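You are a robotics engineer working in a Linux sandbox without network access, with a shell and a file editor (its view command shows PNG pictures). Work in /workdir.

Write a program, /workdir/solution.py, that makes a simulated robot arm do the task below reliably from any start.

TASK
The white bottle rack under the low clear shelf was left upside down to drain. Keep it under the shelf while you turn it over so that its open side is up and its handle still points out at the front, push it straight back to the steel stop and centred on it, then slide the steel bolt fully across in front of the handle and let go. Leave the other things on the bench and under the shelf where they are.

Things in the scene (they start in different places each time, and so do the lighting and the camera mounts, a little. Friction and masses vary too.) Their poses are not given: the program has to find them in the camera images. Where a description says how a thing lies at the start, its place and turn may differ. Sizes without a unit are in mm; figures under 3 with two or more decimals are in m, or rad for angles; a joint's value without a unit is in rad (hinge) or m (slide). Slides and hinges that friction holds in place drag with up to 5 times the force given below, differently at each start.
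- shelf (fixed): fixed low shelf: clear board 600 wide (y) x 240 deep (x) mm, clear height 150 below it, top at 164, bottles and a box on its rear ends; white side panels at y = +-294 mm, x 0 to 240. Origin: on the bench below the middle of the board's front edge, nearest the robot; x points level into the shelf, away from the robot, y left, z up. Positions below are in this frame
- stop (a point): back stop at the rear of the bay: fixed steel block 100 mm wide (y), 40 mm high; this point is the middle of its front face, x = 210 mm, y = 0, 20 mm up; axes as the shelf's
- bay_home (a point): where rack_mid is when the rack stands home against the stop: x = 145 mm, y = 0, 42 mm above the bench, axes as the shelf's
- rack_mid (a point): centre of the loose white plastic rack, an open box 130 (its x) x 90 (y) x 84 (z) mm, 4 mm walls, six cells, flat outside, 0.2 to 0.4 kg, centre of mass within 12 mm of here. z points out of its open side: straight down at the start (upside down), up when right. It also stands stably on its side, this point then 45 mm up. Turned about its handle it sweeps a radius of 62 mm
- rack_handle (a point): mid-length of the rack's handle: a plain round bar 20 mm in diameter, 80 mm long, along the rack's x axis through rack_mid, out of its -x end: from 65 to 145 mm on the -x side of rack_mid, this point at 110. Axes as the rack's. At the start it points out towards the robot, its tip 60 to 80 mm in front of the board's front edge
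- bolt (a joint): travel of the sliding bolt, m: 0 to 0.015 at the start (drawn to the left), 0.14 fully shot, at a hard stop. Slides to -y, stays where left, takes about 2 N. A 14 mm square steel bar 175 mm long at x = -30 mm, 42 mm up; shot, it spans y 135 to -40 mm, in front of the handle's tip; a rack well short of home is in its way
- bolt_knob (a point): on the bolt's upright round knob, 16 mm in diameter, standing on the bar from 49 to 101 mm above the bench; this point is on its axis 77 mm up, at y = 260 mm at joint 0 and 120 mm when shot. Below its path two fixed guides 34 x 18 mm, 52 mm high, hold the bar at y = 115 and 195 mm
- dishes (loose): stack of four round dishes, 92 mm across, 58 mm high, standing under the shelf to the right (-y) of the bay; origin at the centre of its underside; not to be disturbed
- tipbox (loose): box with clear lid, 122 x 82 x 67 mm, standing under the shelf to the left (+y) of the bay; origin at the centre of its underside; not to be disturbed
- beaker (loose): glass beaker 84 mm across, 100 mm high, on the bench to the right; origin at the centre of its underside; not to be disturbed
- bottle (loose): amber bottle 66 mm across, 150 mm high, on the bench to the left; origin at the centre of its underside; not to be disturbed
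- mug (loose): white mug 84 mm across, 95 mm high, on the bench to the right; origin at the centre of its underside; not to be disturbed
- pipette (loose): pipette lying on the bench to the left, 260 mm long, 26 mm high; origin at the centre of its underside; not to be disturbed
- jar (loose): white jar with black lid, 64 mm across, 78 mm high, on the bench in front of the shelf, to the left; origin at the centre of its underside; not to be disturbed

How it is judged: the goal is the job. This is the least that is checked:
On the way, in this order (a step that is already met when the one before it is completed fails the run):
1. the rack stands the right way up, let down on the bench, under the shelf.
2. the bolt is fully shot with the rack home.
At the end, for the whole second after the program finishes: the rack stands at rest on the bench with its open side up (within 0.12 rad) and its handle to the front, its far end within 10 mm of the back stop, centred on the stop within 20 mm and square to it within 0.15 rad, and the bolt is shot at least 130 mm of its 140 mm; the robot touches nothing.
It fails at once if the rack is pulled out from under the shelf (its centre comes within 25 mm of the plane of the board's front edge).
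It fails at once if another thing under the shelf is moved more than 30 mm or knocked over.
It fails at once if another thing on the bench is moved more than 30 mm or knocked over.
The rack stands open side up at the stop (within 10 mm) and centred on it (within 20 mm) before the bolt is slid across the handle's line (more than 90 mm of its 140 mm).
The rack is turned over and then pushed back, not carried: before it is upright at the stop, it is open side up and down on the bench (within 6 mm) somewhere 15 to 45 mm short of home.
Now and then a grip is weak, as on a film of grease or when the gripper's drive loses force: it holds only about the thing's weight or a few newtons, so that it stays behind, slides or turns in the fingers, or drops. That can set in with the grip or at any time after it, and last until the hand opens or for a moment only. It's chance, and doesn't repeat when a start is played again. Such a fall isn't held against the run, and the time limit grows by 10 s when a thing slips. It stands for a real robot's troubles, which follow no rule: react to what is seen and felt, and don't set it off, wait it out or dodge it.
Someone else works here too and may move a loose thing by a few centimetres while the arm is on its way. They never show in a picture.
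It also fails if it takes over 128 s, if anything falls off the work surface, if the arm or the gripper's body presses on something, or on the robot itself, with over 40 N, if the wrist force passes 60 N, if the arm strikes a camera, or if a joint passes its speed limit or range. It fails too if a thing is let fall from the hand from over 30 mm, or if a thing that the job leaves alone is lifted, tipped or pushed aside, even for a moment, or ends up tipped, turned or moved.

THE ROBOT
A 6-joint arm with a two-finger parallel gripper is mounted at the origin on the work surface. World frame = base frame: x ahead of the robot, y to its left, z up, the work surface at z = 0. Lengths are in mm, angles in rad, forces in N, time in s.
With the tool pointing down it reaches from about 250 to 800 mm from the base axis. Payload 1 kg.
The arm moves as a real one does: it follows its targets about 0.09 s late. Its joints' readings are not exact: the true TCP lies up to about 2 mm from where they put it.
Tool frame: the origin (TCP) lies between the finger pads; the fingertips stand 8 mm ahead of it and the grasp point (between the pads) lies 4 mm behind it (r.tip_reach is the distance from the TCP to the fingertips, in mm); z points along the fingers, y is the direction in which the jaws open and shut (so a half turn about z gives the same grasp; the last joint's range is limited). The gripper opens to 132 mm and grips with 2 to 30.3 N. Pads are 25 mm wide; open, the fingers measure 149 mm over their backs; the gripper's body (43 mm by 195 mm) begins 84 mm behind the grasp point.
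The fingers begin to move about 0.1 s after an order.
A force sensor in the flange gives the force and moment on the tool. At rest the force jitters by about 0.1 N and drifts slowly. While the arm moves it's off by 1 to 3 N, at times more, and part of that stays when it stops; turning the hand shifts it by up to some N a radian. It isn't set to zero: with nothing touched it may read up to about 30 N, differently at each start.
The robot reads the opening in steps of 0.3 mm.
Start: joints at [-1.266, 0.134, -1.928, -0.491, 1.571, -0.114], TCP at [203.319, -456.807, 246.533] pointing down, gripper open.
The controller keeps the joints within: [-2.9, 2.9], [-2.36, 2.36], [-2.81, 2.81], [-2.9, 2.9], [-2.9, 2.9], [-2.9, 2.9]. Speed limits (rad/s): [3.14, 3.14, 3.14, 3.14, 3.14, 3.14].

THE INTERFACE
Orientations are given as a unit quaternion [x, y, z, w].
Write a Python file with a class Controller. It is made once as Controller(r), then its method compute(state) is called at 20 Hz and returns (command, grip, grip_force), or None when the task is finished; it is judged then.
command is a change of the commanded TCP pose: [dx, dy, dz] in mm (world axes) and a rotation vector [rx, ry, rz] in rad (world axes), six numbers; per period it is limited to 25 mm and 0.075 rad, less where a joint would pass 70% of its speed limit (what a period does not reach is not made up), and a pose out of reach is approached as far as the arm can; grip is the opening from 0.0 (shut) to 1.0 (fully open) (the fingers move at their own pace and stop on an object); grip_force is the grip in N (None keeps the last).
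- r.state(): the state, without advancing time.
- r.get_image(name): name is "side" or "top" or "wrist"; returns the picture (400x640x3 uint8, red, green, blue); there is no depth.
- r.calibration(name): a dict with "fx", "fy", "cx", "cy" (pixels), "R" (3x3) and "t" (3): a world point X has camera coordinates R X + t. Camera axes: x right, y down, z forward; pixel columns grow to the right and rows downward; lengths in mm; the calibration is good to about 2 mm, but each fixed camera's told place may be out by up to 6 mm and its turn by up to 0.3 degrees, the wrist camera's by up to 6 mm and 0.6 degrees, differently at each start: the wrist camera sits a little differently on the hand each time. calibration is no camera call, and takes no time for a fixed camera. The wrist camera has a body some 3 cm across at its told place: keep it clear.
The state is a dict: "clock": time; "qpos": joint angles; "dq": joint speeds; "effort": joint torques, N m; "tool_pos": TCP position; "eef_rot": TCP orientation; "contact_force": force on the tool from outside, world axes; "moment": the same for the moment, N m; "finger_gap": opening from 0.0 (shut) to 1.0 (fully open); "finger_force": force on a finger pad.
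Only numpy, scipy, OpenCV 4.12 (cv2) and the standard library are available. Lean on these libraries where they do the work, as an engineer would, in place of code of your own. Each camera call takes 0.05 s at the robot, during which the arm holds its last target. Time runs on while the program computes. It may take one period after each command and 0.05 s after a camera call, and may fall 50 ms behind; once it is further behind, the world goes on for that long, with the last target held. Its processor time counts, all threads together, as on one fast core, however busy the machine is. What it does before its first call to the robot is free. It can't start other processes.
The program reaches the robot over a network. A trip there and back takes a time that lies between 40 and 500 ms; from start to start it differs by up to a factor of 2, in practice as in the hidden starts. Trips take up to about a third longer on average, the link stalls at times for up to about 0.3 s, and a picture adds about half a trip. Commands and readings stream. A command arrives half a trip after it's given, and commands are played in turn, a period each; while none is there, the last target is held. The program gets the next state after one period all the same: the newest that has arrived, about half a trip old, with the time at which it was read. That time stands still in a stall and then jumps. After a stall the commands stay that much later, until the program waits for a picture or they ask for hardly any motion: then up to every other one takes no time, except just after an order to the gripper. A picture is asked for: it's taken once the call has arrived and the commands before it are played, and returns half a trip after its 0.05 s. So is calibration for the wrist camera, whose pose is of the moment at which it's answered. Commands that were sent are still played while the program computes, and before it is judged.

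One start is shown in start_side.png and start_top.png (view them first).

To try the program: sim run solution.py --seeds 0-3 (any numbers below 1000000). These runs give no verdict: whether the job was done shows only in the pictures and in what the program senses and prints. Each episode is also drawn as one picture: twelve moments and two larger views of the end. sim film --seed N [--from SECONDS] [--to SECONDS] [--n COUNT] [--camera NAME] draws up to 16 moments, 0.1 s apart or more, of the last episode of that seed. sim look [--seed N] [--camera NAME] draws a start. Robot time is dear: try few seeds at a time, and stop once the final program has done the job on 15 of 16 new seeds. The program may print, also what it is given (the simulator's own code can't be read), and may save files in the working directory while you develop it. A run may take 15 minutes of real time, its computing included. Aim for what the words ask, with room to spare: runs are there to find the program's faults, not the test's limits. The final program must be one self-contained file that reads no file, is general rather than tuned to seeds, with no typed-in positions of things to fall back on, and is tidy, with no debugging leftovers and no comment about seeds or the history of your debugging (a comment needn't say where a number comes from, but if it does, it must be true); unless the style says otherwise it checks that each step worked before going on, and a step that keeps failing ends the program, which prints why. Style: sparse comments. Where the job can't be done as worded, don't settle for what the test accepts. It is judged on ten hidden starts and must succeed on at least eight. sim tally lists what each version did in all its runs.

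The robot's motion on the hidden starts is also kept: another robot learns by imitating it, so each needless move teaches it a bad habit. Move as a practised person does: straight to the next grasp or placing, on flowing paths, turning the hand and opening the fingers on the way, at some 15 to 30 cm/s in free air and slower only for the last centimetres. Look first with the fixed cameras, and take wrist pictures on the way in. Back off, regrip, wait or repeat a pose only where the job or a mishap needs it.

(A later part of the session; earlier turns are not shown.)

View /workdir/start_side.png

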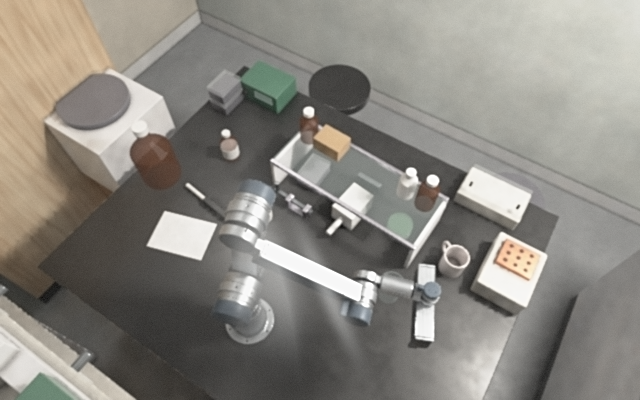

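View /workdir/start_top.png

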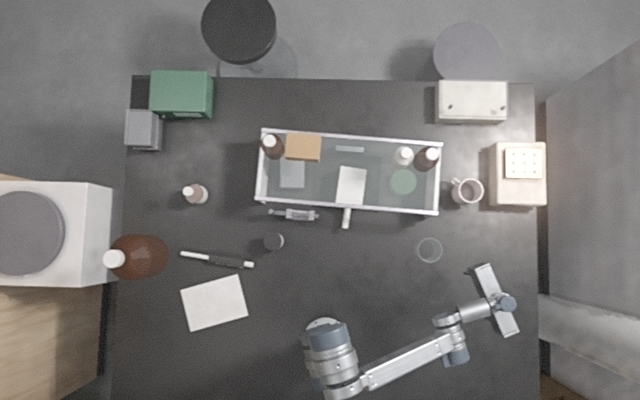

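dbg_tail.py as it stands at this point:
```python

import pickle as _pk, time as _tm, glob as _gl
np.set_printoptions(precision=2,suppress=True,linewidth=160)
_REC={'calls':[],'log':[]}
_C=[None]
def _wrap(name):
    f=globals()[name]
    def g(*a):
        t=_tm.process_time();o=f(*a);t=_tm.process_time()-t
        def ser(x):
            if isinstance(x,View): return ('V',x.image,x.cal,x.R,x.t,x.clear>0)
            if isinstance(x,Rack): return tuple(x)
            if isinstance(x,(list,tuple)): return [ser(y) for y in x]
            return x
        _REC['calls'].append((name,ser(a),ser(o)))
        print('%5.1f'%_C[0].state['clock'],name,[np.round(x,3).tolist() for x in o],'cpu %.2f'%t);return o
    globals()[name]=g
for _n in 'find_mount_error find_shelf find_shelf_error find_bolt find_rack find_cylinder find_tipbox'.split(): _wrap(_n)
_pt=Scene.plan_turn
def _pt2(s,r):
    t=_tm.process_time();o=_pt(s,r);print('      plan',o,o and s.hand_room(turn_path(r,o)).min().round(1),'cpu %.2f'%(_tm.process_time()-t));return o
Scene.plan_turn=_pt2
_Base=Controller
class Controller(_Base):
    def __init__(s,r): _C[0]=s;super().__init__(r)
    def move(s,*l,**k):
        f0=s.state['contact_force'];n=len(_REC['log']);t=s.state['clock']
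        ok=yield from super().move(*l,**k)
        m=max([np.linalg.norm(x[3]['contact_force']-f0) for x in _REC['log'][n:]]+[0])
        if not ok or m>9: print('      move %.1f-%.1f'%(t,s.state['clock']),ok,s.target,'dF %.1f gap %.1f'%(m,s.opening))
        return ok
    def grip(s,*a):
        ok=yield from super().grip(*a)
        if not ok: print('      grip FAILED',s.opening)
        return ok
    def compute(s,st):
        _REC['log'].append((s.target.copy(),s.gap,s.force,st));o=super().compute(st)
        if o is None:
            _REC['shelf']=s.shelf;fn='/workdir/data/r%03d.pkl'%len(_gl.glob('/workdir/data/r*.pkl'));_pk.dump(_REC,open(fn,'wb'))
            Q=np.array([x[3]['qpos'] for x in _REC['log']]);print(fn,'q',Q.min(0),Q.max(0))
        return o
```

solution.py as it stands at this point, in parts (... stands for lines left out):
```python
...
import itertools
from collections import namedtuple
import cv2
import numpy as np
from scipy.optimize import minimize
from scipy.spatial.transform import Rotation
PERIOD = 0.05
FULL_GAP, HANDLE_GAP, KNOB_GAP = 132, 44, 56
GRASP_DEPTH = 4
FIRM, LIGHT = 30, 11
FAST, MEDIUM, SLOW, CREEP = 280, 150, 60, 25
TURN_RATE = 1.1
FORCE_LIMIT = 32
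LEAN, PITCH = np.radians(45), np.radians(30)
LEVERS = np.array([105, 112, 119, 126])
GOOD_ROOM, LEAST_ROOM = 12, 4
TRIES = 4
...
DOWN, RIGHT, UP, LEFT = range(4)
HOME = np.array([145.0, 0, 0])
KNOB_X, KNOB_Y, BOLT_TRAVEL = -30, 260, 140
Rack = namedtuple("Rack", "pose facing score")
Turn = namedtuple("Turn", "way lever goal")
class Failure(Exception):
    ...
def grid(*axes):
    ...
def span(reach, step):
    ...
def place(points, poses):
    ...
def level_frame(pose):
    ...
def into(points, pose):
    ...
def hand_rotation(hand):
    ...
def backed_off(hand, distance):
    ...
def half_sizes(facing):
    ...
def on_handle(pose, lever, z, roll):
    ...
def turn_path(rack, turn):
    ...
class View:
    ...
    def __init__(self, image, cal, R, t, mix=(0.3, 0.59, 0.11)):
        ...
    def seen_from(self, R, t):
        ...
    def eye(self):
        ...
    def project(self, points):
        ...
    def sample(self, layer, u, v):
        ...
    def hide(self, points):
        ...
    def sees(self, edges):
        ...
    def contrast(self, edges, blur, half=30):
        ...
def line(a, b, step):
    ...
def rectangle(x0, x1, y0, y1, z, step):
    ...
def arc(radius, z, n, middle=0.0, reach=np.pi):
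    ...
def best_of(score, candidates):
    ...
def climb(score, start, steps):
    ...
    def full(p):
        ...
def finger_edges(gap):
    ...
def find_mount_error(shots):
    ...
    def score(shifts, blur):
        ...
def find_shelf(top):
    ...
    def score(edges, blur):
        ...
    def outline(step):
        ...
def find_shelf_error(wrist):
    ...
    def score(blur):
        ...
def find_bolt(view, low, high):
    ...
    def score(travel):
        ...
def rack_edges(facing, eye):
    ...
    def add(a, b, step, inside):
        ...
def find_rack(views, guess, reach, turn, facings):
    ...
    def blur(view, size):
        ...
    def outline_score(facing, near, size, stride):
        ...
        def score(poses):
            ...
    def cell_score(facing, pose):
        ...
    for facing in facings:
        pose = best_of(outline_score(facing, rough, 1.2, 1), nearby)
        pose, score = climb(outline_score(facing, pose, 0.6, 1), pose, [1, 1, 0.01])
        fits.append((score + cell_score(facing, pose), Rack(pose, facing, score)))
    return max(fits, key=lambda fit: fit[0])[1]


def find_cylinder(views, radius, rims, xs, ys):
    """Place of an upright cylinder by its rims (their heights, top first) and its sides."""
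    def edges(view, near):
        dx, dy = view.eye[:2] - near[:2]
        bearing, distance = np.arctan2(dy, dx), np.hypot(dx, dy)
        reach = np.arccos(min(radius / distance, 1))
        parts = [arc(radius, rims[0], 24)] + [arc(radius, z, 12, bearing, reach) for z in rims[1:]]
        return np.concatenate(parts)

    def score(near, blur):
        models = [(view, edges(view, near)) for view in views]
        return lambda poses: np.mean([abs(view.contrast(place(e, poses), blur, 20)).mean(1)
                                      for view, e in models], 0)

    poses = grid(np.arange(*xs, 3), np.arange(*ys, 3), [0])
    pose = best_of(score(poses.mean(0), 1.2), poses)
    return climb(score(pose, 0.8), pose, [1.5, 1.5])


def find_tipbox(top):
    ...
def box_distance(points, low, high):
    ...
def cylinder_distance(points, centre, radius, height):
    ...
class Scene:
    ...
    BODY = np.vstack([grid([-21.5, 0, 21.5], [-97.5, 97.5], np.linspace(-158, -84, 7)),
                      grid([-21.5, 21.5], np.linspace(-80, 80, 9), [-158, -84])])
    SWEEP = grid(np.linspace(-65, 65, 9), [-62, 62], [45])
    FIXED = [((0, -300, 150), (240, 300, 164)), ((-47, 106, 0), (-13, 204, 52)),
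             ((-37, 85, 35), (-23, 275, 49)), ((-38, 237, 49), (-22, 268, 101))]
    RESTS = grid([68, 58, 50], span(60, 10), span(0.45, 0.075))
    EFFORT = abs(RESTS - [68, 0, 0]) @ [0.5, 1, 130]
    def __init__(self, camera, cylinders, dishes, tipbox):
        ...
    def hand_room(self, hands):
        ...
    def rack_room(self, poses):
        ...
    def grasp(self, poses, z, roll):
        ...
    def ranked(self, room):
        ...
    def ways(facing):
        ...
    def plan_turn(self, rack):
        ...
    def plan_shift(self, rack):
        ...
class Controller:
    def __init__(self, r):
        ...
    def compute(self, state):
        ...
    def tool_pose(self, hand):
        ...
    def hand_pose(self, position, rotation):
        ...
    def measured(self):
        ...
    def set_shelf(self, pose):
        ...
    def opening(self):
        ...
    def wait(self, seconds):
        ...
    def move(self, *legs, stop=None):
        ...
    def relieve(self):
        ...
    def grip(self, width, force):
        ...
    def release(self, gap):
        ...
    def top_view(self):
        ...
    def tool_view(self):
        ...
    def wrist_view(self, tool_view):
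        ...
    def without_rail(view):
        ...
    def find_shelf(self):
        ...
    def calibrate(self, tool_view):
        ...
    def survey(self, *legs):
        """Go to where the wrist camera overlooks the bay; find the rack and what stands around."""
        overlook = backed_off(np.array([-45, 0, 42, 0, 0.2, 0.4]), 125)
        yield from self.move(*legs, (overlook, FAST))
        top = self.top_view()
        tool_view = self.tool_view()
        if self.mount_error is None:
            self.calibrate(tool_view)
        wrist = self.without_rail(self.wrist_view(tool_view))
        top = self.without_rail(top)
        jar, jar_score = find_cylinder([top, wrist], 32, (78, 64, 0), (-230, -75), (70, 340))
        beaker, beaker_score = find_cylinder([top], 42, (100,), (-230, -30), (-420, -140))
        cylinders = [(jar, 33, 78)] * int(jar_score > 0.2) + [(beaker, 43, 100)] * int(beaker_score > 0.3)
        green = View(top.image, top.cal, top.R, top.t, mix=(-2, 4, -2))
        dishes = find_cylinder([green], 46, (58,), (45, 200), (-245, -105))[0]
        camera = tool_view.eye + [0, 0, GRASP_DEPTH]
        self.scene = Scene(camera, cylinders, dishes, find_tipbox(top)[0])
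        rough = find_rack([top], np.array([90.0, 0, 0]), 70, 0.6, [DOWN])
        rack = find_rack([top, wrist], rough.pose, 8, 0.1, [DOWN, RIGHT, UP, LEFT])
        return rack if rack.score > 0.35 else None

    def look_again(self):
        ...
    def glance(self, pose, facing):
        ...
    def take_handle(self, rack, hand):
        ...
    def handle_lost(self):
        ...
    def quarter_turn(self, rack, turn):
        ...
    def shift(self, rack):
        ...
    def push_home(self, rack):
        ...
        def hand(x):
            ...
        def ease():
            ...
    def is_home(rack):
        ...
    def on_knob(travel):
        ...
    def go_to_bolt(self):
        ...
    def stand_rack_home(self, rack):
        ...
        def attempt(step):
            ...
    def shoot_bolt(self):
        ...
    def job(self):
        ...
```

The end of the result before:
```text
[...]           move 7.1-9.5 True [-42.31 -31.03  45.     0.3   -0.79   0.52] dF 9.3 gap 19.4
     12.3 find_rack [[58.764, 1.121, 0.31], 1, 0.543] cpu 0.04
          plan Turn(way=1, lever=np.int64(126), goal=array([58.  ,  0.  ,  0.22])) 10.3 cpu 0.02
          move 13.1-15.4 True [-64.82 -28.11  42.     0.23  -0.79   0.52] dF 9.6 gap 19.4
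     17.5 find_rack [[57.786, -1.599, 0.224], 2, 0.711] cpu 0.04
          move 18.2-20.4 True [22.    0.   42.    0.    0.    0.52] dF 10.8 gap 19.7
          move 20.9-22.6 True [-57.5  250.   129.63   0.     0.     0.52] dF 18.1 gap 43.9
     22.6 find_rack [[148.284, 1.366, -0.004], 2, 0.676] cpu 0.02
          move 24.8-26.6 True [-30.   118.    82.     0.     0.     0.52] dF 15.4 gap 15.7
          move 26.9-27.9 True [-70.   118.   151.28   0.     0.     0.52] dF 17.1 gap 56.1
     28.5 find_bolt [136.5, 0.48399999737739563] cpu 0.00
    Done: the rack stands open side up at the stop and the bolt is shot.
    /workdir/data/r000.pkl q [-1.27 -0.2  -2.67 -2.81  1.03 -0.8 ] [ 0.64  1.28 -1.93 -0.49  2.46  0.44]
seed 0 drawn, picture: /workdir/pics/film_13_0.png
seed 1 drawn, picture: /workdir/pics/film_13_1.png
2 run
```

```bash
cd /workdir; cat > show.py <<'E'
import sys,pickle,numpy as np,cv2
from solution import *
def V(x):
    v=View(*x[1:5]);v.clear=np.float32(x[5]);return v
def draw(v,E,col,im):
    for u,w in zip(*v.project(E[:,0])): cv2.circle(im,(int(round(u)),int(round(w))),1,col,-1)
def tiles(n):
  R=pickle.load(open('data/r%03d.pkl'%n,'rb'));out=[];cyl=None
  for name,a,o in R['calls']:
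    if name=='find_cylinder' and a[1]==32: cyl=o
    if name=='find_rack' and (len(a[0])==2 or a[0][0][2]['fx']<400):
        v=V(a[0][-1]);im=v.image[...,::-1].copy();pose=np.array(o[0]);ol,ce=rack_edges(o[1],into(v.eye,pose));draw(v,place(ol,pose),(0,0,255),im)
        if ce is not None: draw(v,place(ce,pose),(255,0,0),im)
        if len(a[0])==2:
            draw(v,place(arc(32,78,30),np.array(cyl[0])),(0,255,0),im)
            draw(v,np.concatenate([rectangle(-47,-13,y-9,y+9,52,5) for y in(115,195)]+[line([x,-150,z],[x,200,z],12) for x,z in((12,164),(0,150))]),(0,255,255),im)
        cv2.putText(im,'%d f%d %.2f'%(n,o[1],o[2]),(5,390),0,.6,(0,255,255),2);out.append(im)
    if name=='find_bolt':
        v=V(a[0]);im=v.image[...,::-1].copy();draw(v,arc(8,101,20)+[-30,260-o[0],0],(0,0,255),im);draw(v,line([-23,100-o[0],49],[-37,100-o[0],49],2),(0,0,255),im)
        draw(v,np.concatenate([rectangle(-47,-13,y-9,y+9,52,5) for y in(115,195)]),(0,255,255),im);out.append(im)
  return out
if __name__=='__main__':
  T=[t for n in sys.argv[2:] for t in tiles(int(n))[:int(sys.argv[1])]]
  c=2 if len(T)<=8 else 3
  while len(T)%c:T.append(T[0]*0)
  cv2.imwrite('v.png',np.vstack([np.hstack(T[i:i+c]) for i in range(0,len(T),c)]))
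E
python3 show.py 4 0 1
python3 -c "
import pickle,numpy as np
np.set_printoptions(precision=1,suppress=True,linewidth=200)
from solution import *
R=pickle.load(open('data/r001.pkl','rb'))
c=Controller.__new__(Controller);c.shelf=R['shelf']
for t,g,f,s in R['log'][::2]:
  if 6<s['clock']<29:
    c.state=s;m=c.measured();print('%.2f'%s['clock'],t[:3],'%.2f'%t[4],m[:3],round(g),f,'%.1f %.1f'%(s['finger_gap']*132,s['finger_force']),s['contact_force'],'%.2f %.2f'%tuple(s['qpos'][2:4]))
"
```

View /workdir/v.png

```text
6.03 [-70.2 -15.1  98.4] 0.59 [-87.4 -21.9 154.1] 44 30 43.9 0.0 [  2.3  13.8 -27.1] -2.71 -1.82
6.05 [-65.5 -12.6  84.5] 0.68 [-87.1 -21.6 153.9] 44 30 43.9 0.0 [  1.9  13.7 -26.8] -2.71 -1.82
6.15 [-60.2  -8.2  71.9] 0.75 [-83.1 -19.8 152.6] 44 30 43.9 0.0 [  2.3  14.2 -25. ] -2.71 -1.89
6.33 [-54.2  -1.3  61.4] 0.78 [-78.1 -17.  128.4] 44 30 43.9 0.0 [  1.5  13.  -24.8] -2.71 -2.12
6.46 [-48.7   6.1  53.5] 0.79 [-73.9 -14.8 108.6] 44 30 43.9 0.0 [  2.1  13.6 -25.8] -2.69 -2.27
6.48 [-44.6  11.8  48.1] 0.79 [-72.7 -14.4 104.9] 44 30 43.9 0.0 [  1.4  13.4 -25.2] -2.68 -2.30
6.58 [-42.   15.5  44.6] 0.79 [-68.  -12.5  90.4] 44 30 43.9 0.0 [  1.5  13.2 -25. ] -2.65 -2.39
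6.75 [-40.5  17.5  42.7] 0.79 [-59.3  -6.9  68.1] 44 30 43.9 0.0 [  2.3  14.  -24.3] -2.56 -2.49
6.85 [-40.1  18.1  42. ] 0.79 [-52.9  -1.9  58.1] 44 30 43.9 0.0 [  3.3  13.6 -23.8] -2.52 -2.52
6.93 [-40.   18.2  42. ] 0.79 [-48.4   4.6  52.7] 44 30 43.9 0.0 [  2.5  14.2 -23.9] -2.48 -2.54
7.01 [-40.   18.2  42. ] 0.79 [-45.3   9.4  49. ] 0 30 43.9 0.0 [  2.4  13.5 -24.3] -2.46 -2.54
7.12 [-40.   18.2  42. ] 0.79 [-42.1  14.3  45.6] 0 30 43.9 0.0 [  2.1  14.1 -23.9] -2.44 -2.55
7.24 [-40.   18.2  42. ] 0.79 [-40.7  16.5  44.2] 0 30 43.9 0.0 [  2.9  14.3 -25. ] -2.43 -2.56
7.34 [-40.   18.2  42. ] 0.79 [-39.9  17.4  43.3] 0 30 43.9 0.0 [  2.6  13.4 -24.6] -2.43 -2.56
7.46 [-40.   18.2  42. ] 0.79 [-39.8  17.5  43.1] 0 30 41.4 0.0 [  2.2  13.7 -24.3] -2.43 -2.56
7.52 [-40.   18.2  42. ] 0.79 [-39.8  17.5  43.1] 0 30 30.7 0.0 [  2.5  13.6 -24.6] -2.43 -2.56
7.62 [-40.   18.2  42. ] 0.79 [-39.8  17.2  42.8] 0 30 19.4 30.0 [  3.1  13.7 -26.3] -2.43 -2.56
7.73 [-40.   18.2  42.3] 0.79 [-39.8  17.2  42.7] 0 30 19.4 29.9 [  3.7  13.8 -26.3] -2.43 -2.56
7.83 [-40.   18.1  44.2] 0.78 [-39.8  17.3  42.7] 0 30 19.4 29.9 [  2.1  13.9 -26.2] -2.43 -2.56
7.92 [-40.2  18.   48.1] 0.77 [-39.8  17.3  42.7] 0 30 19.4 29.9 [  2.7  13.7 -26.2] -2.43 -2.56
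8.04 [-40.5  17.3  52.9] 0.71 [-39.8  17.4  42.7] 0 30 19.4 30.0 [  1.6  13.8 -26.2] -2.43 -2.56
8.11 [-41.2  16.2  57.4] 0.62 [-39.8  17.4  42.7] 0 30 19.4 30.0 [  2.5  13.4 -26.5] -2.43 -2.56
8.18 [-42.   15.   61.2] 0.51 [-39.8  17.4  42.7] 0 30 19.4 30.0 [  2.5  13.6 -26.3] -2.43 -2.56
8.36 [-42.8  13.7  64.4] 0.40 [-39.2  16.9  44.8] 0 30 19.4 30.0 [  2.9  13.1 -28.2] -2.43 -2.55
8.45 [-43.5  12.4  66.9] 0.29 [-39.7  16.   48.7] 0 30 19.4 30.0 [  2.1  14.2 -28.7] -2.45 -2.54
8.52 [-44.3  11.2  68.6] 0.18 [-40.   15.2  52. ] 0 30 19.4 30.0 [  2.   14.3 -29.3] -2.47 -2.53
8.62 [-45.1   9.9  69.7] 0.07 [-40.7  14.2  57.2] 0 30 19.4 30.0 [  2.8  12.9 -30.4] -2.49 -2.51
8.76 [-45.8   8.6  70.1] -0.04 [-41.8  13.2  62.7] 0 30 19.4 30.0 [  4.3  14.4 -30. ] -2.52 -2.47
8.85 [-46.6   7.4  69.7] -0.15 [-42.5  12.4  65.5] 0 30 19.4 30.0 [  2.2  14.4 -31. ] -2.53 -2.44
8.95 [-47.4   6.1  68.5] -0.26 [-43.4  11.5  67.8] 0 30 19.4 30.0 [  1.3  12.7 -31.4] -2.54 -2.41
9.03 [-48.1   4.8  66.7] -0.37 [-44.   10.8  69.2] 0 30 19.4 30.0 [  3.3  12.9 -29.6] -2.54 -2.38
9.13 [-48.9   3.5  64.1] -0.48 [-46.1   9.   69.4] 0 30 19.4 30.0 [  3.4  13.7 -30.2] -2.54 -2.35
9.24 [-49.6   2.3  60.9] -0.59 [-48.    7.7  69.4] 0 30 19.4 30.0 [  3.   14.  -31.2] -2.53 -2.30
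9.35 [-50.3   1.1  57.3] -0.69 [-48.6   7.9  69.3] 0 30 19.4 30.0 [  3.6  13.3 -31.8] -2.52 -2.27
9.43 [-50.8   0.4  53.9] -0.75 [-49.2   5.2  68.2] 0 30 19.4 30.0 [  2.7  13.  -31.2] -2.51 -2.23
9.49 [-51.   0.  51.] -0.78 [-49.2   4.5  68.2] 0 30 19.4 30.0 [  2.2  12.3 -32.6] -2.50 -2.21
9.65 [-51.    0.   48.5] -0.79 [-49.7   3.3  66.4] 0 30 19.4 30.0 [  3.1  10.5 -32.4] -2.47 -2.13
9.75 [-51.    0.   46.5] -0.79 [-50.5   2.2  63.1] 0 30 19.4 30.0 [  2.2  10.2 -32.9] -2.45 -2.08
9.85 [-51.    0.   45.3] -0.79 [-51.1   1.5  59.3] 0 30 19.4 30.0 [  2.5  10.6 -32.5] -2.42 -2.03
9.94 [-51.   0.  45.] -0.79 [-51.6   1.3  55.9] 0 30 19.4 30.0 [  2.3  10.8 -34. ] -2.41 -2.00
10.05 [-51.   0.  45.] -0.79 [-51.7   0.9  52.8] 44 30 19.4 30.0 [  1.9  11.1 -33. ] -2.40 -1.98
10.15 [-51.   0.  45.] -0.79 [-51.4   0.   50.4] 44 30 19.4 30.0 [  1.1  10.9 -30.7] -2.39 -1.98
10.26 [-51.   0.  45.] -0.79 [-51.   -0.3  48.4] 44 30 19.4 30.0 [ -0.9  10.1 -29.1] -2.39 -1.99
10.35 [-51.   0.  45.] -0.78 [-50.9  -0.3  47.3] 44 30 19.4 30.0 [ -1.1   9.4 -28.1] -2.38 -1.99
10.45 [-50.8   0.   45. ] -0.77 [-50.8  -0.3  46.7] 44 30 19.4 30.1 [ -1.5   9.9 -27.6] -2.38 -1.99
10.47 [-50.3   0.   45. ] -0.71 [-50.8  -0.3  46.7] 44 30 19.4 30.1 [ -1.3   9.5 -27.3] -2.38 -1.99
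10.57 [-49.5   0.   45. ] -0.62 [-50.6  -0.1  46.5] 44 30 34.5 0.0 [  1.9   9.8 -29.2] -2.38 -1.99
10.73 [-48.5   0.   45. ] -0.51 [-50.6  -0.1  46.3] 44 30 43.6 0.0 [  2.1   9.7 -29.8] -2.38 -1.99
10.86 [-47.6   0.   45. ] -0.40 [-50.4   1.   45.7] 44 30 43.9 0.0 [  1.8   9.7 -29.5] -2.38 -2.00
10.95 [-46.6   0.   45. ] -0.29 [-49.3   2.1  44.9] 44 30 43.9 0.0 [  3.    9.8 -29.8] -2.38 -2.02
11.05 [-45.6   0.   45. ] -0.18 [-49.2   2.1  43.3] 44 30 43.9 0.0 [  3.1  10.6 -29.6] -2.40 -2.07
11.13 [-44.6   0.   45. ] -0.07 [-48.7   1.8  43.2] 44 30 43.9 0.0 [  2.   10.2 -29.2] -2.41 -2.12
11.22 [-43.6   0.   45. ] 0.04 [-47.8   1.5  43.4] 44 30 43.9 0.0 [  1.2  11.8 -30.7] -2.43 -2.17
11.32 [-42.7   0.   45. ] 0.15 [-46.8   1.2  43.5] 44 30 43.9 0.0 [  1.7  11.  -29.2] -2.45 -2.23
11.42 [-41.7   0.   45. ] 0.26 [-45.6   0.9  44. ] 44 30 43.9 0.0 [  2.2  10.9 -30.2] -2.46 -2.28
11.50 [-40.7   0.   45. ] 0.37 [-44.    1.5  45.8] 44 30 43.9 0.0 [  2.3  12.4 -30.4] -2.47 -2.32
11.57 [-39.7   0.   45. ] 0.48 [-42.8   1.5  46.7] 44 30 43.9 0.0 [  2.5  12.7 -28.4] -2.48 -2.36
11.73 [-38.7   0.   45. ] 0.59 [-41.2   1.2  46.8] 44 30 43.9 0.0 [  3.2  12.5 -27.8] -2.50 -2.43
11.86 [-37.9   0.   45. ] 0.69 [-40.    1.   46.7] 44 30 43.9 0.0 [  1.8  13.5 -27. ] -2.50 -2.47
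11.94 [-37.3   0.   45. ] 0.76 [-39.7   0.1  46.3] 44 30 43.9 0.0 [  3.3  13.5 -27.3] -2.50 -2.50
12.04 [-37.   0.  45.] 0.78 [-40.5   0.8  46.2] 44 30 43.9 0.0 [  2.4  14.1 -26.6] -2.50 -2.52
12.15 [-37.   0.  45.] 0.79 [-39.9   0.9  46.1] 44 30 43.9 0.0 [  3.7  14.  -26.2] -2.49 -2.55
12.25 [-37.   0.  45.] 0.79 [-38.7   0.5  45.9] 44 30 43.9 0.0 [  2.6  15.2 -25.4] -2.47 -2.57
12.98 [-37.2   0.2  45. ] 0.79 [-37.   -0.   45.9] 44 30 43.9 0.0 [  2.8  14.5 -24.5] -2.43 -2.59
13.08 [-37.3   0.3  45. ] 0.79 [-36.8  -0.1  45.9] 0 30 43.9 0.0 [  3.2  14.6 -24.3] -2.43 -2.59
13.18 [-37.3   0.3  45. ] 0.79 [-36.7  -0.4  45.9] 0 30 43.9 0.0 [  2.9  14.6 -24.7] -2.43 -2.59
13.30 [-37.3   0.3  45. ] 0.79 [-36.7  -0.5  46. ] 0 30 43.9 0.0 [  2.9  14.1 -25.4] -2.43 -2.59
13.40 [-37.3   0.3  45. ] 0.79 [-36.5  -0.7  46.9] 0 30 43.9 0.0 [  2.5  14.6 -24.5] -2.43 -2.60
13.51 [-37.3   0.3  45. ] 0.79 [-36.6  -1.2  46.3] 0 30 43.9 0.0 [  2.6  14.9 -24.6] -2.43 -2.60
13.58 [-37.3   0.3  45. ] 0.79 [-36.7  -1.4  46.2] 0 30 43.6 0.0 [  2.8  14.8 -24.5] -2.43 -2.61
13.68 [-37.3   0.3  45. ] 0.79 [-36.7  -1.5  46. ] 0 30 27.3 0.0 [  3.1  14.7 -24.6] -2.43 -2.61
13.74 [-37.3   0.3  45. ] 0.79 [-36.7  -1.6  45.9] 0 30 19.4 30.0 [  3.1  14.4 -25.8] -2.43 -2.61
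13.84 [-37.3   0.3  45.3] 0.79 [-36.7  -1.5  45.9] 0 30 19.4 30.0 [  2.   12.5 -23.9] -2.43 -2.61
14.00 [-37.3   0.3  47.2] 0.78 [-36.8  -1.2  45.9] 0 30 19.4 30.0 [  2.   11.7 -23.3] -2.43 -2.61
14.07 [-37.3   0.3  51. ] 0.77 [-36.8  -1.   45.9] 0 30 19.4 30.0 [  3.5  12.1 -24.2] -2.43 -2.61
14.18 [-37.3   0.3  55.7] 0.71 [-36.9  -0.7  45.9] 0 30 19.4 30.0 [  3.2  12.2 -24.1] -2.43 -2.61
14.28 [-37.3   0.3  59.9] 0.62 [-36.9  -0.5  45.9] 0 30 19.4 30.0 [  3.4  11.8 -24. ] -2.43 -2.61
14.39 [-37.3   0.2  63.3] 0.51 [-36.9  -0.4  45.9] 0 30 19.4 30.0 [  3.2  11.9 -24.3] -2.43 -2.61
14.49 [-37.2   0.2  66. ] 0.40 [-36.7  -0.4  46.8] 0 30 19.4 30.0 [  4.   14.2 -27.4] -2.44 -2.60
14.59 [-37.2   0.2  68.1] 0.29 [-37.   -0.8  50.4] 0 30 19.4 30.0 [  3.2  14.7 -29.5] -2.45 -2.58
14.71 [-37.2   0.2  69.4] 0.18 [-37.   -1.2  55.7] 0 30 19.4 30.0 [  2.7  14.1 -29.1] -2.48 -2.56
14.81 [-37.2   0.2  70. ] 0.07 [-37.   -0.9  60.1] 0 30 19.4 30.0 [  3.3  14.9 -28.6] -2.50 -2.52
14.89 [-37.2   0.1  69.9] -0.04 [-37.1  -0.   63.5] 0 30 19.4 30.0 [  2.5  14.1 -29.9] -2.51 -2.49
14.97 [-37.1   0.1  69. ] -0.15 [-37.1  -0.2  65.2] 0 30 19.4 30.0 [  2.4  13.9 -29.9] -2.52 -2.46
15.08 [-37.1   0.1  67.4] -0.26 [-37.1  -0.1  67.5] 0 30 19.4 30.0 [  2.3  14.9 -30.9] -2.53 -2.41
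15.18 [-37.1   0.1  65.1] -0.37 [-38.    0.1  68.6] 0 30 19.4 30.0 [  3.3  14.5 -31.2] -2.53 -2.37
15.29 [-37.1   0.1  62.2] -0.48 [-39.9  -0.1  68.4] 0 30 19.4 30.0 [  2.8  13.9 -32.1] -2.52 -2.32
15.41 [-37.    0.   58.6] -0.59 [-39.8  -0.2  68. ] 0 30 19.4 30.0 [  3.   12.3 -31.3] -2.51 -2.26
15.50 [-37.    0.   54.6] -0.69 [-39.7  -0.2  66.9] 0 30 19.4 30.0 [  3.2  12.  -31.9] -2.49 -2.22
15.60 [-37.   0.  51.] -0.76 [-39.   -0.   66.9] 0 30 19.4 30.0 [  3.   11.4 -32.1] -2.47 -2.18
15.71 [-37.   0.  48.] -0.78 [-38.3   0.2  65.5] 0 30 19.4 30.0 [  3.4  11.7 -31.7] -2.45 -2.13
15.79 [-37.    0.   45.5] -0.79 [-38.3   0.2  62.8] 0 30 19.4 30.0 [  3.3  11.6 -33. ] -2.43 -2.09
15.89 [-37.    0.   43.5] -0.79 [-38.3   0.3  58.9] 0 30 19.4 30.0 [  2.9  10.7 -33.3] -2.40 -2.04
15.98 [-37.    0.   42.3] -0.79 [-38.2   0.8  55. ] 0 30 19.4 30.0 [  2.4  10.6 -33.2] -2.38 -2.01
16.10 [-37.   0.  42.] -0.79 [-38.3   1.4  50.6] 0 30 19.4 30.0 [  2.8  10.4 -33.5] -2.36 -1.98
16.20 [-37.   0.  42.] -0.79 [-38.    0.6  48.8] 44 30 19.4 30.0 [  2.3   9.5 -33.2] -2.35 -1.98
16.30 [-37.   0.  42.] -0.79 [-37.6  -0.   46. ] 44 30 19.4 30.0 [  2.4   9.3 -33.5] -2.35 -1.98
16.39 [-37.   0.  42.] -0.79 [-37.5  -0.2  44.1] 44 30 19.4 30.0 [  1.8   9.5 -33. ] -2.34 -1.98
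16.49 [-37.   0.  42.] -0.78 [-37.3  -0.2  43. ] 44 30 19.4 30.0 [  2.5   9.8 -33.4] -2.34 -1.98
16.52 [-37.5   0.   42. ] -0.77 [-37.2  -0.2  42.9] 44 30 19.4 30.0 [  2.3  10.1 -33. ] -2.34 -1.99
16.59 [-39.   0.  42.] -0.71 [-37.1  -0.1  42.7] 44 30 19.4 30.0 [  2.3   9.7 -33.4] -2.34 -1.99
16.72 [-41.4   0.   42. ] -0.62 [-36.4  -0.2  44.1] 44 30 36.0 0.0 [  2.1  10.3 -29.7] -2.34 -1.99
16.91 [-44.4   0.   42. ] -0.51 [-36.3  -0.2  44.1] 44 30 43.9 0.0 [  2.3   9.9 -29.9] -2.34 -1.99
16.97 [-47.3   0.   42. ] -0.40 [-36.4   0.   43.8] 44 30 43.9 0.0 [  1.7   9.4 -30. ] -2.34 -1.99
17.07 [-50.2   0.   42. ] -0.29 [-36.1   1.6  42.8] 44 30 43.9 0.0 [  2.5   9.5 -29.6] -2.34 -2.00
17.18 [-53.2   0.   42. ] -0.18 [-38.1   1.9  40.9] 44 30 43.9 0.0 [  2.2  10.7 -30.1] -2.36 -2.04
17.28 [-55.7   0.   42. ] -0.08 [-40.7   1.7  40.7] 44 30 43.9 0.0 [  2.6  11.1 -29.6] -2.38 -2.10
17.38 [-57.4   0.   42. ] -0.02 [-43.6   1.3  40.9] 44 30 43.9 0.0 [  3.1  10.5 -30.1] -2.41 -2.16
17.48 [-57.9   0.   42. ] -0.00 [-46.2   1.1  41.1] 44 30 43.9 0.0 [  3.6  12.4 -30.4] -2.44 -2.22
17.61 [-58.   0.  42.] 0.00 [-49.    1.3  43.5] 44 30 43.9 0.0 [  3.1  13.3 -29.3] -2.47 -2.32
17.71 [-58.   0.  42.] 0.00 [-51.4   1.   44.3] 44 30 43.9 0.0 [  2.   12.5 -28.9] -2.50 -2.38
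18.38 [-59.7  -0.2  42. ] 0.00 [-57.4  -0.   43.3] 44 30 43.9 0.0 [  3.   13.1 -28.1] -2.53 -2.47
18.48 [-60.3  -0.3  42. ] 0.00 [-57.6  -0.1  43.1] 0 30 43.9 0.0 [  3.2  12.7 -28.3] -2.53 -2.47
18.58 [-60.3  -0.3  42. ] 0.00 [-57.8  -0.1  42.9] 0 30 43.9 0.0 [  3.3  12.9 -27.8] -2.53 -2.47
18.62 [-60.3  -0.3  42. ] 0.00 [-57.8  -0.2  42.9] 0 30 43.9 0.0 [  3.   13.2 -28.6] -2.53 -2.47
18.73 [-60.3  -0.3  42. ] 0.00 [-57.8  -0.4  43. ] 0 30 43.9 0.0 [  3.   13.3 -28.2] -2.53 -2.47
18.89 [-60.3  -0.3  42. ] 0.00 [-60.1  -0.9  42.7] 0 30 43.9 0.0 [  3.6  12.9 -28. ] -2.54 -2.48
18.99 [-60.3  -0.3  42. ] 0.00 [-60.3  -0.9  42.7] 0 30 30.7 0.0 [  3.4  12.6 -28.2] -2.54 -2.48
19.02 [-60.3  -0.3  42. ] 0.00 [-60.3  -0.9  42.7] 0 30 23.5 0.0 [  3.6  12.6 -28.4] -2.54 -2.48
19.12 [-60.3  -0.3  42. ] 0.00 [-60.3  -0.9  42.7] 0 30 19.4 30.0 [  3.6  12.2 -28. ] -2.54 -2.48
19.28 [-59.9  -0.2  42. ] 0.00 [-60.3  -0.9  42.7] 0 30 19.4 30.0 [  3.2  12.1 -28.1] -2.54 -2.48
19.38 [-58.1  -0.2  42. ] 0.00 [-60.3  -0.9  42.7] 0 30 19.4 30.0 [  3.2  12.2 -28.3] -2.54 -2.48
19.47 [-53.6  -0.1  42. ] 0.00 [-60.3  -0.9  42.7] 0 30 19.4 30.0 [  3.1  12.1 -28.1] -2.54 -2.48
19.52 [-46.6  -0.   42. ] 0.00 [-60.3  -0.9  42.7] 0 30 19.4 30.0 [  3.7  11.9 -28.2] -2.54 -2.48
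19.66 [-38.2  -0.   42. ] 0.00 [-60.3  -0.9  42.7] 0 30 19.4 30.0 [  3.3  12.5 -28.1] -2.54 -2.48
19.76 [-29.3   0.   42. ] 0.00 [-60.3  -0.9  42.6] 0 30 19.4 30.0 [  1.8  12.4 -24. ] -2.54 -2.48
19.87 [-20.3   0.   42. ] 0.00 [-59.1  -0.7  42.1] 0 30 19.4 30.0 [-10.1  12.8 -14.7] -2.53 -2.47
19.98 [-11.3   0.   42. ] 0.00 [-55.1  -0.3  42.2] 0 30 19.4 30.0 [-10.3  13.9 -14.3] -2.52 -2.46
20.07 [-2.5  0.  42. ] 0.00 [-48.6  -0.1  42.1] 0 30 19.4 30.0 [ -9.9  15.5 -14.6] -2.51 -2.43
20.18 [ 5.  0. 42.] 0.00 [-39.9  -0.1  42.2] 0 11 19.4 30.0 [ -9.2  14.4 -14.4] -2.48 -2.40
20.23 [10.2  0.  42. ] 0.00 [-35.3  -0.1  42.2] 0 11 19.4 30.0 [-10.   14.9 -15.6] -2.47 -2.38
20.32 [13.3  0.  42. ] 0.00 [-26.3  -0.2  42.2] 0 11 19.4 30.0 [ -8.8  15.1 -15.6] -2.45 -2.35
20.48 [15.9  0.  42. ] 0.00 [-12.   -0.2  42. ] 0 11 19.7 11.0 [ -6.6  13.6 -19.7] -2.41 -2.30
20.58 [18.3  0.  42. ] 0.00 [-3.4 -0.2 41.6] 0 11 19.7 11.0 [ -6.7  14.8 -17.9] -2.39 -2.27
20.69 [20.4  0.  42. ] 0.00 [ 4.1 -0.2 41.6] 0 11 19.7 11.0 [ -6.2  14.6 -18.6] -2.37 -2.24
20.79 [21.6  0.  42. ] 0.00 [ 8.6 -0.2 41.6] 0 11 19.7 11.0 [ -7.   14.2 -18.4] -2.35 -2.23
20.82 [22.  0. 42.] 0.00 [ 9.7 -0.2 41.6] 0 11 19.7 11.0 [ -7.4  14.1 -18. ] -2.35 -2.22
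20.93 [22.  0. 42.] 0.00 [12.3 -0.2 41.5] 0 11 19.7 11.0 [ -8.1  14.6 -18.5] -2.34 -2.21
21.08 [22.  0. 42.] 0.00 [16.1 -0.2 41.5] 44 30 19.7 11.0 [ -7.4  14.1 -17.7] -2.33 -2.20
21.17 [22.  0. 42.] 0.00 [17.8 -0.1 41.5] 44 30 19.7 11.0 [ -7.3  14.7 -17.5] -2.33 -2.20
21.27 [22.  0. 42.] 0.00 [18.5 -0.1 41.3] 44 30 19.7 11.0 [-10.4  15.2 -16. ] -2.32 -2.19
21.38 [21.9  0.  42.1] 0.00 [18.7 -0.1 41.2] 44 30 19.7 11.0 [-11.5  15.  -15.2] -2.32 -2.19
21.45 [20.8  0.  44.1] 0.00 [18.7 -0.1 41.2] 44 30 19.4 30.0 [-12.   14.9 -14.9] -2.32 -2.19
21.58 [17.   0.  50.7] 0.00 [19.2 -0.3 40.5] 44 30 27.6 0.0 [  1.9  13.2 -28.6] -2.32 -2.19
21.68 [ 9.6  0.  63.4] 0.00 [20.5 -0.5 41. ] 44 30 41.7 0.0 [  2.5  13.6 -28.6] -2.32 -2.19
21.77 [-0.9  0.4 81.7] 0.00 [20.9 -0.6 41.1] 44 30 43.6 0.0 [  2.8  13.9 -28.1] -2.32 -2.19
21.89 [-12.3   4.9 100.4] 0.00 [21.7 -0.5 42.9] 44 30 43.9 0.0 [  2.4  12.9 -29. ] -2.32 -2.19
21.98 [-21.2  19.1 112.9] 0.00 [21.9 -0.5 47.2] 44 30 43.9 0.0 [  2.8  13.1 -28.7] -2.32 -2.18
22.08 [-26.7  42.7 117.8] 0.00 [16.5 -1.3 55.6] 44 30 43.9 0.0 [  3.7  12.7 -28.6] -2.35 -2.17
22.15 [-30.9  70.1 119.5] 0.00 [11.2 -2.2 64.4] 44 30 43.9 0.0 [  3.1  13.3 -29.7] -2.37 -2.16
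22.15 [-35.   97.8 121.1] 0.00 [11.2 -2.2 64.4] 44 30 43.9 0.0 [  3.1  13.3 -29.7] -2.37 -2.16
22.32 [-39.1 125.4 122.6] 0.00 [-7.3  0.2 96.7] 44 30 43.9 0.0 [  3.2  13.  -28.6] -2.45 -2.11
22.48 [-43.2 153.1 124.2] 0.00 [-19.9  20.1 117.1] 44 30 43.9 0.0 [  2.4  13.7 -28.1] -2.48 -2.06
22.59 [-47.3 180.8 125.7] 0.00 [-24.   30.9 118.6] 44 30 43.9 0.0 [  2.2  11.3 -27.3] -2.48 -2.04
22.69 [-51.3 208.1 127.3] 0.00 [-29.6  51.  117.1] 44 30 43.9 0.0 [  2.4  12.  -27.4] -2.47 -2.00
22.75 [-54.8 231.6 128.6] 0.00 [-31.8  67.4 118.3] 44 30 43.9 0.0 [  2.4  13.2 -27.5] -2.46 -1.97
22.85 [-56.8 245.4 129.4] 0.00 [-35.6  95.9 120.1] 44 30 43.9 0.0 [  3.8  13.4 -29. ] -2.43 -1.92
22.99 [-57.5 249.7 129.6] 0.00 [-41.4 135.3 122.2] 44 30 43.9 0.0 [  1.3  13.3 -28.8] -2.38 -1.84
23.09 [-57.5 250.  129.6] 0.00 [-45.3 162.9 123.7] 44 30 43.9 0.0 [  1.8  12.9 -28.2] -2.33 -1.78
23.88 [-57.1 250.  128.9] 0.00 [-57.  248.6 130.6] 56 30 43.9 0.0 [  2.8  12.8 -28.3] -2.18 -1.59
23.98 [-54.8 250.  125. ] 0.00 [-57.1 249.  130.5] 56 30 43.9 0.0 [  2.6  12.8 -28.2] -2.18 -1.59
24.06 [-49.7 250.  116.1] 0.00 [-57.2 249.2 130.5] 56 30 43.9 0.0 [  2.8  12.7 -28.7] -2.18 -1.59
24.06 [-43.1 250.  104.7] 0.00 [-57.2 249.2 130.5] 56 30 43.9 0.0 [  2.8  12.7 -28.7] -2.18 -1.59
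24.06 [-37.6 250.   95.1] 0.00 [-57.2 249.2 130.5] 56 30 43.9 0.0 [  2.8  12.7 -28.7] -2.18 -1.59
24.32 [-33.8 250.   88.5] 0.00 [-57.  249.6 128.4] 56 30 54.5 0.0 [  2.8  12.7 -27.3] -2.17 -1.59
24.39 [-31.4 250.   84.4] 0.00 [-56.8 249.7 127.7] 56 30 55.8 0.0 [  2.8  12.9 -27.8] -2.17 -1.59
24.59 [-30.3 250.   82.5] 0.00 [-55.3 250.9 126.4] 56 30 56.1 0.0 [  2.5  13.4 -26.2] -2.17 -1.60
24.66 [-30. 250.  82.] 0.00 [-52.5 251.4 121.5] 56 30 56.1 0.0 [  2.1  14.1 -27.1] -2.16 -1.62
24.76 [-30. 250.  82.] 0.00 [-46.4 251.1 109.9] 0 11 56.1 0.0 [  1.7  13.2 -28.4] -2.14 -1.64
24.82 [-30. 250.  82.] 0.00 [-42.3 250.9 102. ] 0 11 56.1 0.0 [  2.5  13.3 -29.2] -2.13 -1.66
24.93 [-30. 250.  82.] 0.00 [-37.3 250.5  92.6] 0 11 56.1 0.0 [  2.5  13.6 -28.4] -2.12 -1.68
25.07 [-30. 250.  82.] 0.00 [-32.5 250.1  85.6] 0 11 56.1 0.0 [  2.9  13.5 -28.1] -2.10 -1.69
25.16 [-30. 250.  82.] 0.00 [-30.8 249.9  83.7] 0 11 56.1 0.0 [  2.5  12.8 -27.8] -2.10 -1.70
25.29 [-30. 250.  82.] 0.00 [-30.  249.7  83.2] 0 11 56.1 0.0 [  2.5  13.2 -27.6] -2.10 -1.70
25.39 [-30. 250.  82.] 0.00 [-29.9 249.6  83.2] 0 11 44.5 0.0 [  2.4  13.3 -28. ] -2.10 -1.70
25.49 [-30. 250.  82.] 0.00 [-29.8 249.6  83.2] 0 11 21.9 0.0 [  2.7  13.7 -28. ] -2.10 -1.70
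25.52 [-30. 250.  82.] 0.00 [-29.9 249.7  83.2] 0 11 16.0 4.0 [  6.4  15.7 -30.1] -2.10 -1.70
25.61 [-30.  249.9  82. ] 0.00 [-29.8 249.8  83.2] 0 11 15.7 11.0 [  2.9  13.4 -28.9] -2.10 -1.70
25.77 [-30.  247.6  82. ] 0.00 [-29.8 249.8  83.2] 0 11 15.7 11.0 [  1.7  13.  -26.6] -2.10 -1.70
25.78 [-30.  240.1  82. ] 0.00 [-29.8 249.8  83.2] 0 11 15.7 11.0 [  1.8  13.3 -26.5] -2.10 -1.70
25.96 [-30.  227.4  82. ] 0.00 [-29.8 249.8  83.2] 0 11 15.7 11.0 [  0.9  12.7 -26.1] -2.10 -1.70
26.03 [-30.  212.5  82. ] 0.00 [-29.8 249.8  83.2] 0 11 15.7 11.0 [  1.1  12.8 -25.6] -2.10 -1.70
26.18 [-30.  197.5  82. ] 0.00 [-29.8 249.8  83.2] 0 11 15.7 11.0 [  0.5  13.1 -25.7] -2.10 -1.70
26.27 [-30.  182.5  82. ] 0.00 [-29.8 249.8  83.2] 0 11 15.7 11.0 [ -2.5  13.9 -26.1] -2.10 -1.70
26.38 [-30.  167.5  82. ] 0.00 [-29.7 249.3  83.3] 0 11 15.7 11.0 [ -0.7  19.4 -29.6] -2.10 -1.71
26.48 [-30.  152.6  82. ] 0.00 [-29.7 242.   83.1] 0 11 15.7 11.0 [ -4.3  21.1 -20.9] -2.12 -1.73
26.55 [-30.  139.5  82. ] 0.00 [-29.7 234.3  83.1] 0 11 15.7 11.0 [ -5.5  21.2 -19.8] -2.14 -1.75
26.64 [-30.  130.8  82. ] 0.00 [-29.7 221.1  83.1] 0 11 15.7 11.0 [ -6.7  21.9 -18.3] -2.17 -1.78
26.79 [-30.  126.4  82. ] 0.00 [-29.8 198.4  83.1] 0 11 15.7 11.0 [ -9.7  21.5 -17.3] -2.21 -1.84
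26.86 [-30.  123.8  82. ] 0.00 [-29.8 188.4  83.1] 0 11 15.7 11.0 [-11.1  21.7 -16.1] -2.23 -1.86
26.92 [-30.  121.3  82. ] 0.00 [-29.8 179.7  83.1] 0 11 15.7 11.0 [ -9.2  22.1 -16.9] -2.25 -1.88
26.92 [-30.  119.4  82. ] 0.00 [-29.8 179.7  83.1] 0 11 15.7 11.0 [ -9.2  22.1 -16.9] -2.25 -1.88
27.18 [-30.  118.3  82. ] 0.00 [-29.6 141.9  83.1] 0 11 15.7 11.0 [-10.9  20.6 -15.3] -2.32 -1.97
27.28 [-30. 118.  82.] 0.00 [-29.6 133.4  83.1] 0 11 15.7 11.0 [-10.   20.9 -17.5] -2.33 -1.98
27.38 [-30. 118.  82.] 0.00 [-29.6 129.3  83.1] 0 11 15.7 11.0 [-10.   21.  -18.4] -2.34 -1.99
27.43 [-30. 118.  82.] 0.00 [-29.6 127.7  83.2] 56 30 15.7 11.0 [ -9.4  21.  -18.9] -2.34 -2.00
27.52 [-30. 118.  82.] 0.00 [-29.7 125.6  83.2] 56 30 15.7 11.0 [ -8.6  21.2 -20.6] -2.35 -2.00
27.64 [-30. 118.  82.] 0.00 [-29.7 123.   83.2] 56 30 15.7 11.0 [ -8.8  20.9 -21.7] -2.35 -2.01
27.77 [-30.1 118.   82.1] 0.00 [-29.7 121.3  83.2] 56 30 15.7 11.0 [ -8.7  20.6 -22.1] -2.35 -2.01
27.88 [-31.2 118.   84.1] 0.00 [-29.7 121.   83.2] 56 30 15.4 30.0 [ -9.   20.7 -21.7] -2.36 -2.01
27.99 [-35.  118.   90.6] 0.00 [-28.9 119.6  83.4] 56 30 21.9 0.0 [  3.3  13.7 -28.2] -2.36 -2.01
28.09 [-41.3 118.  101.6] 0.00 [-28.3 118.3  83.4] 56 30 43.6 0.0 [  3.2  13.7 -28.3] -2.36 -2.01
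28.18 [-48.8 118.  114.5] 0.00 [-28.1 117.9  83.4] 56 30 53.9 0.0 [  2.9  13.7 -28.1] -2.36 -2.01
28.27 [-56.2 118.  127.4] 0.00 [-28.8 117.5  83. ] 56 30 55.8 0.0 [  2.5  13.8 -28.5] -2.36 -2.01
28.32 [-63.1 118.  139.3] 0.00 [-29.6 116.9  82.6] 56 30 55.8 0.0 [  2.8  14.  -28.5] -2.36 -2.01
28.42 [-67.8 118.  147.4] 0.00 [-32.  115.4  85.6] 56 30 56.1 0.0 [  2.2  13.2 -28.3] -2.37 -2.00
28.42 [-69.7 118.  150.8] 0.00 [-32.  115.4  85.6] 56 30 56.1 0.0 [  2.2  13.2 -28.3] -2.37 -2.00
28.68 [-70.  118.  151.3] 0.00 [-47.8 114.9 115.2] 56 30 56.1 0.0 [  3.   12.7 -27.9] -2.43 -1.93
28.77 [-70.  118.  151.3] 0.00 [-53.7 115.4 127.5] 56 30 56.1 0.0 [  1.6  13.5 -27.6] -2.45 -1.90
```

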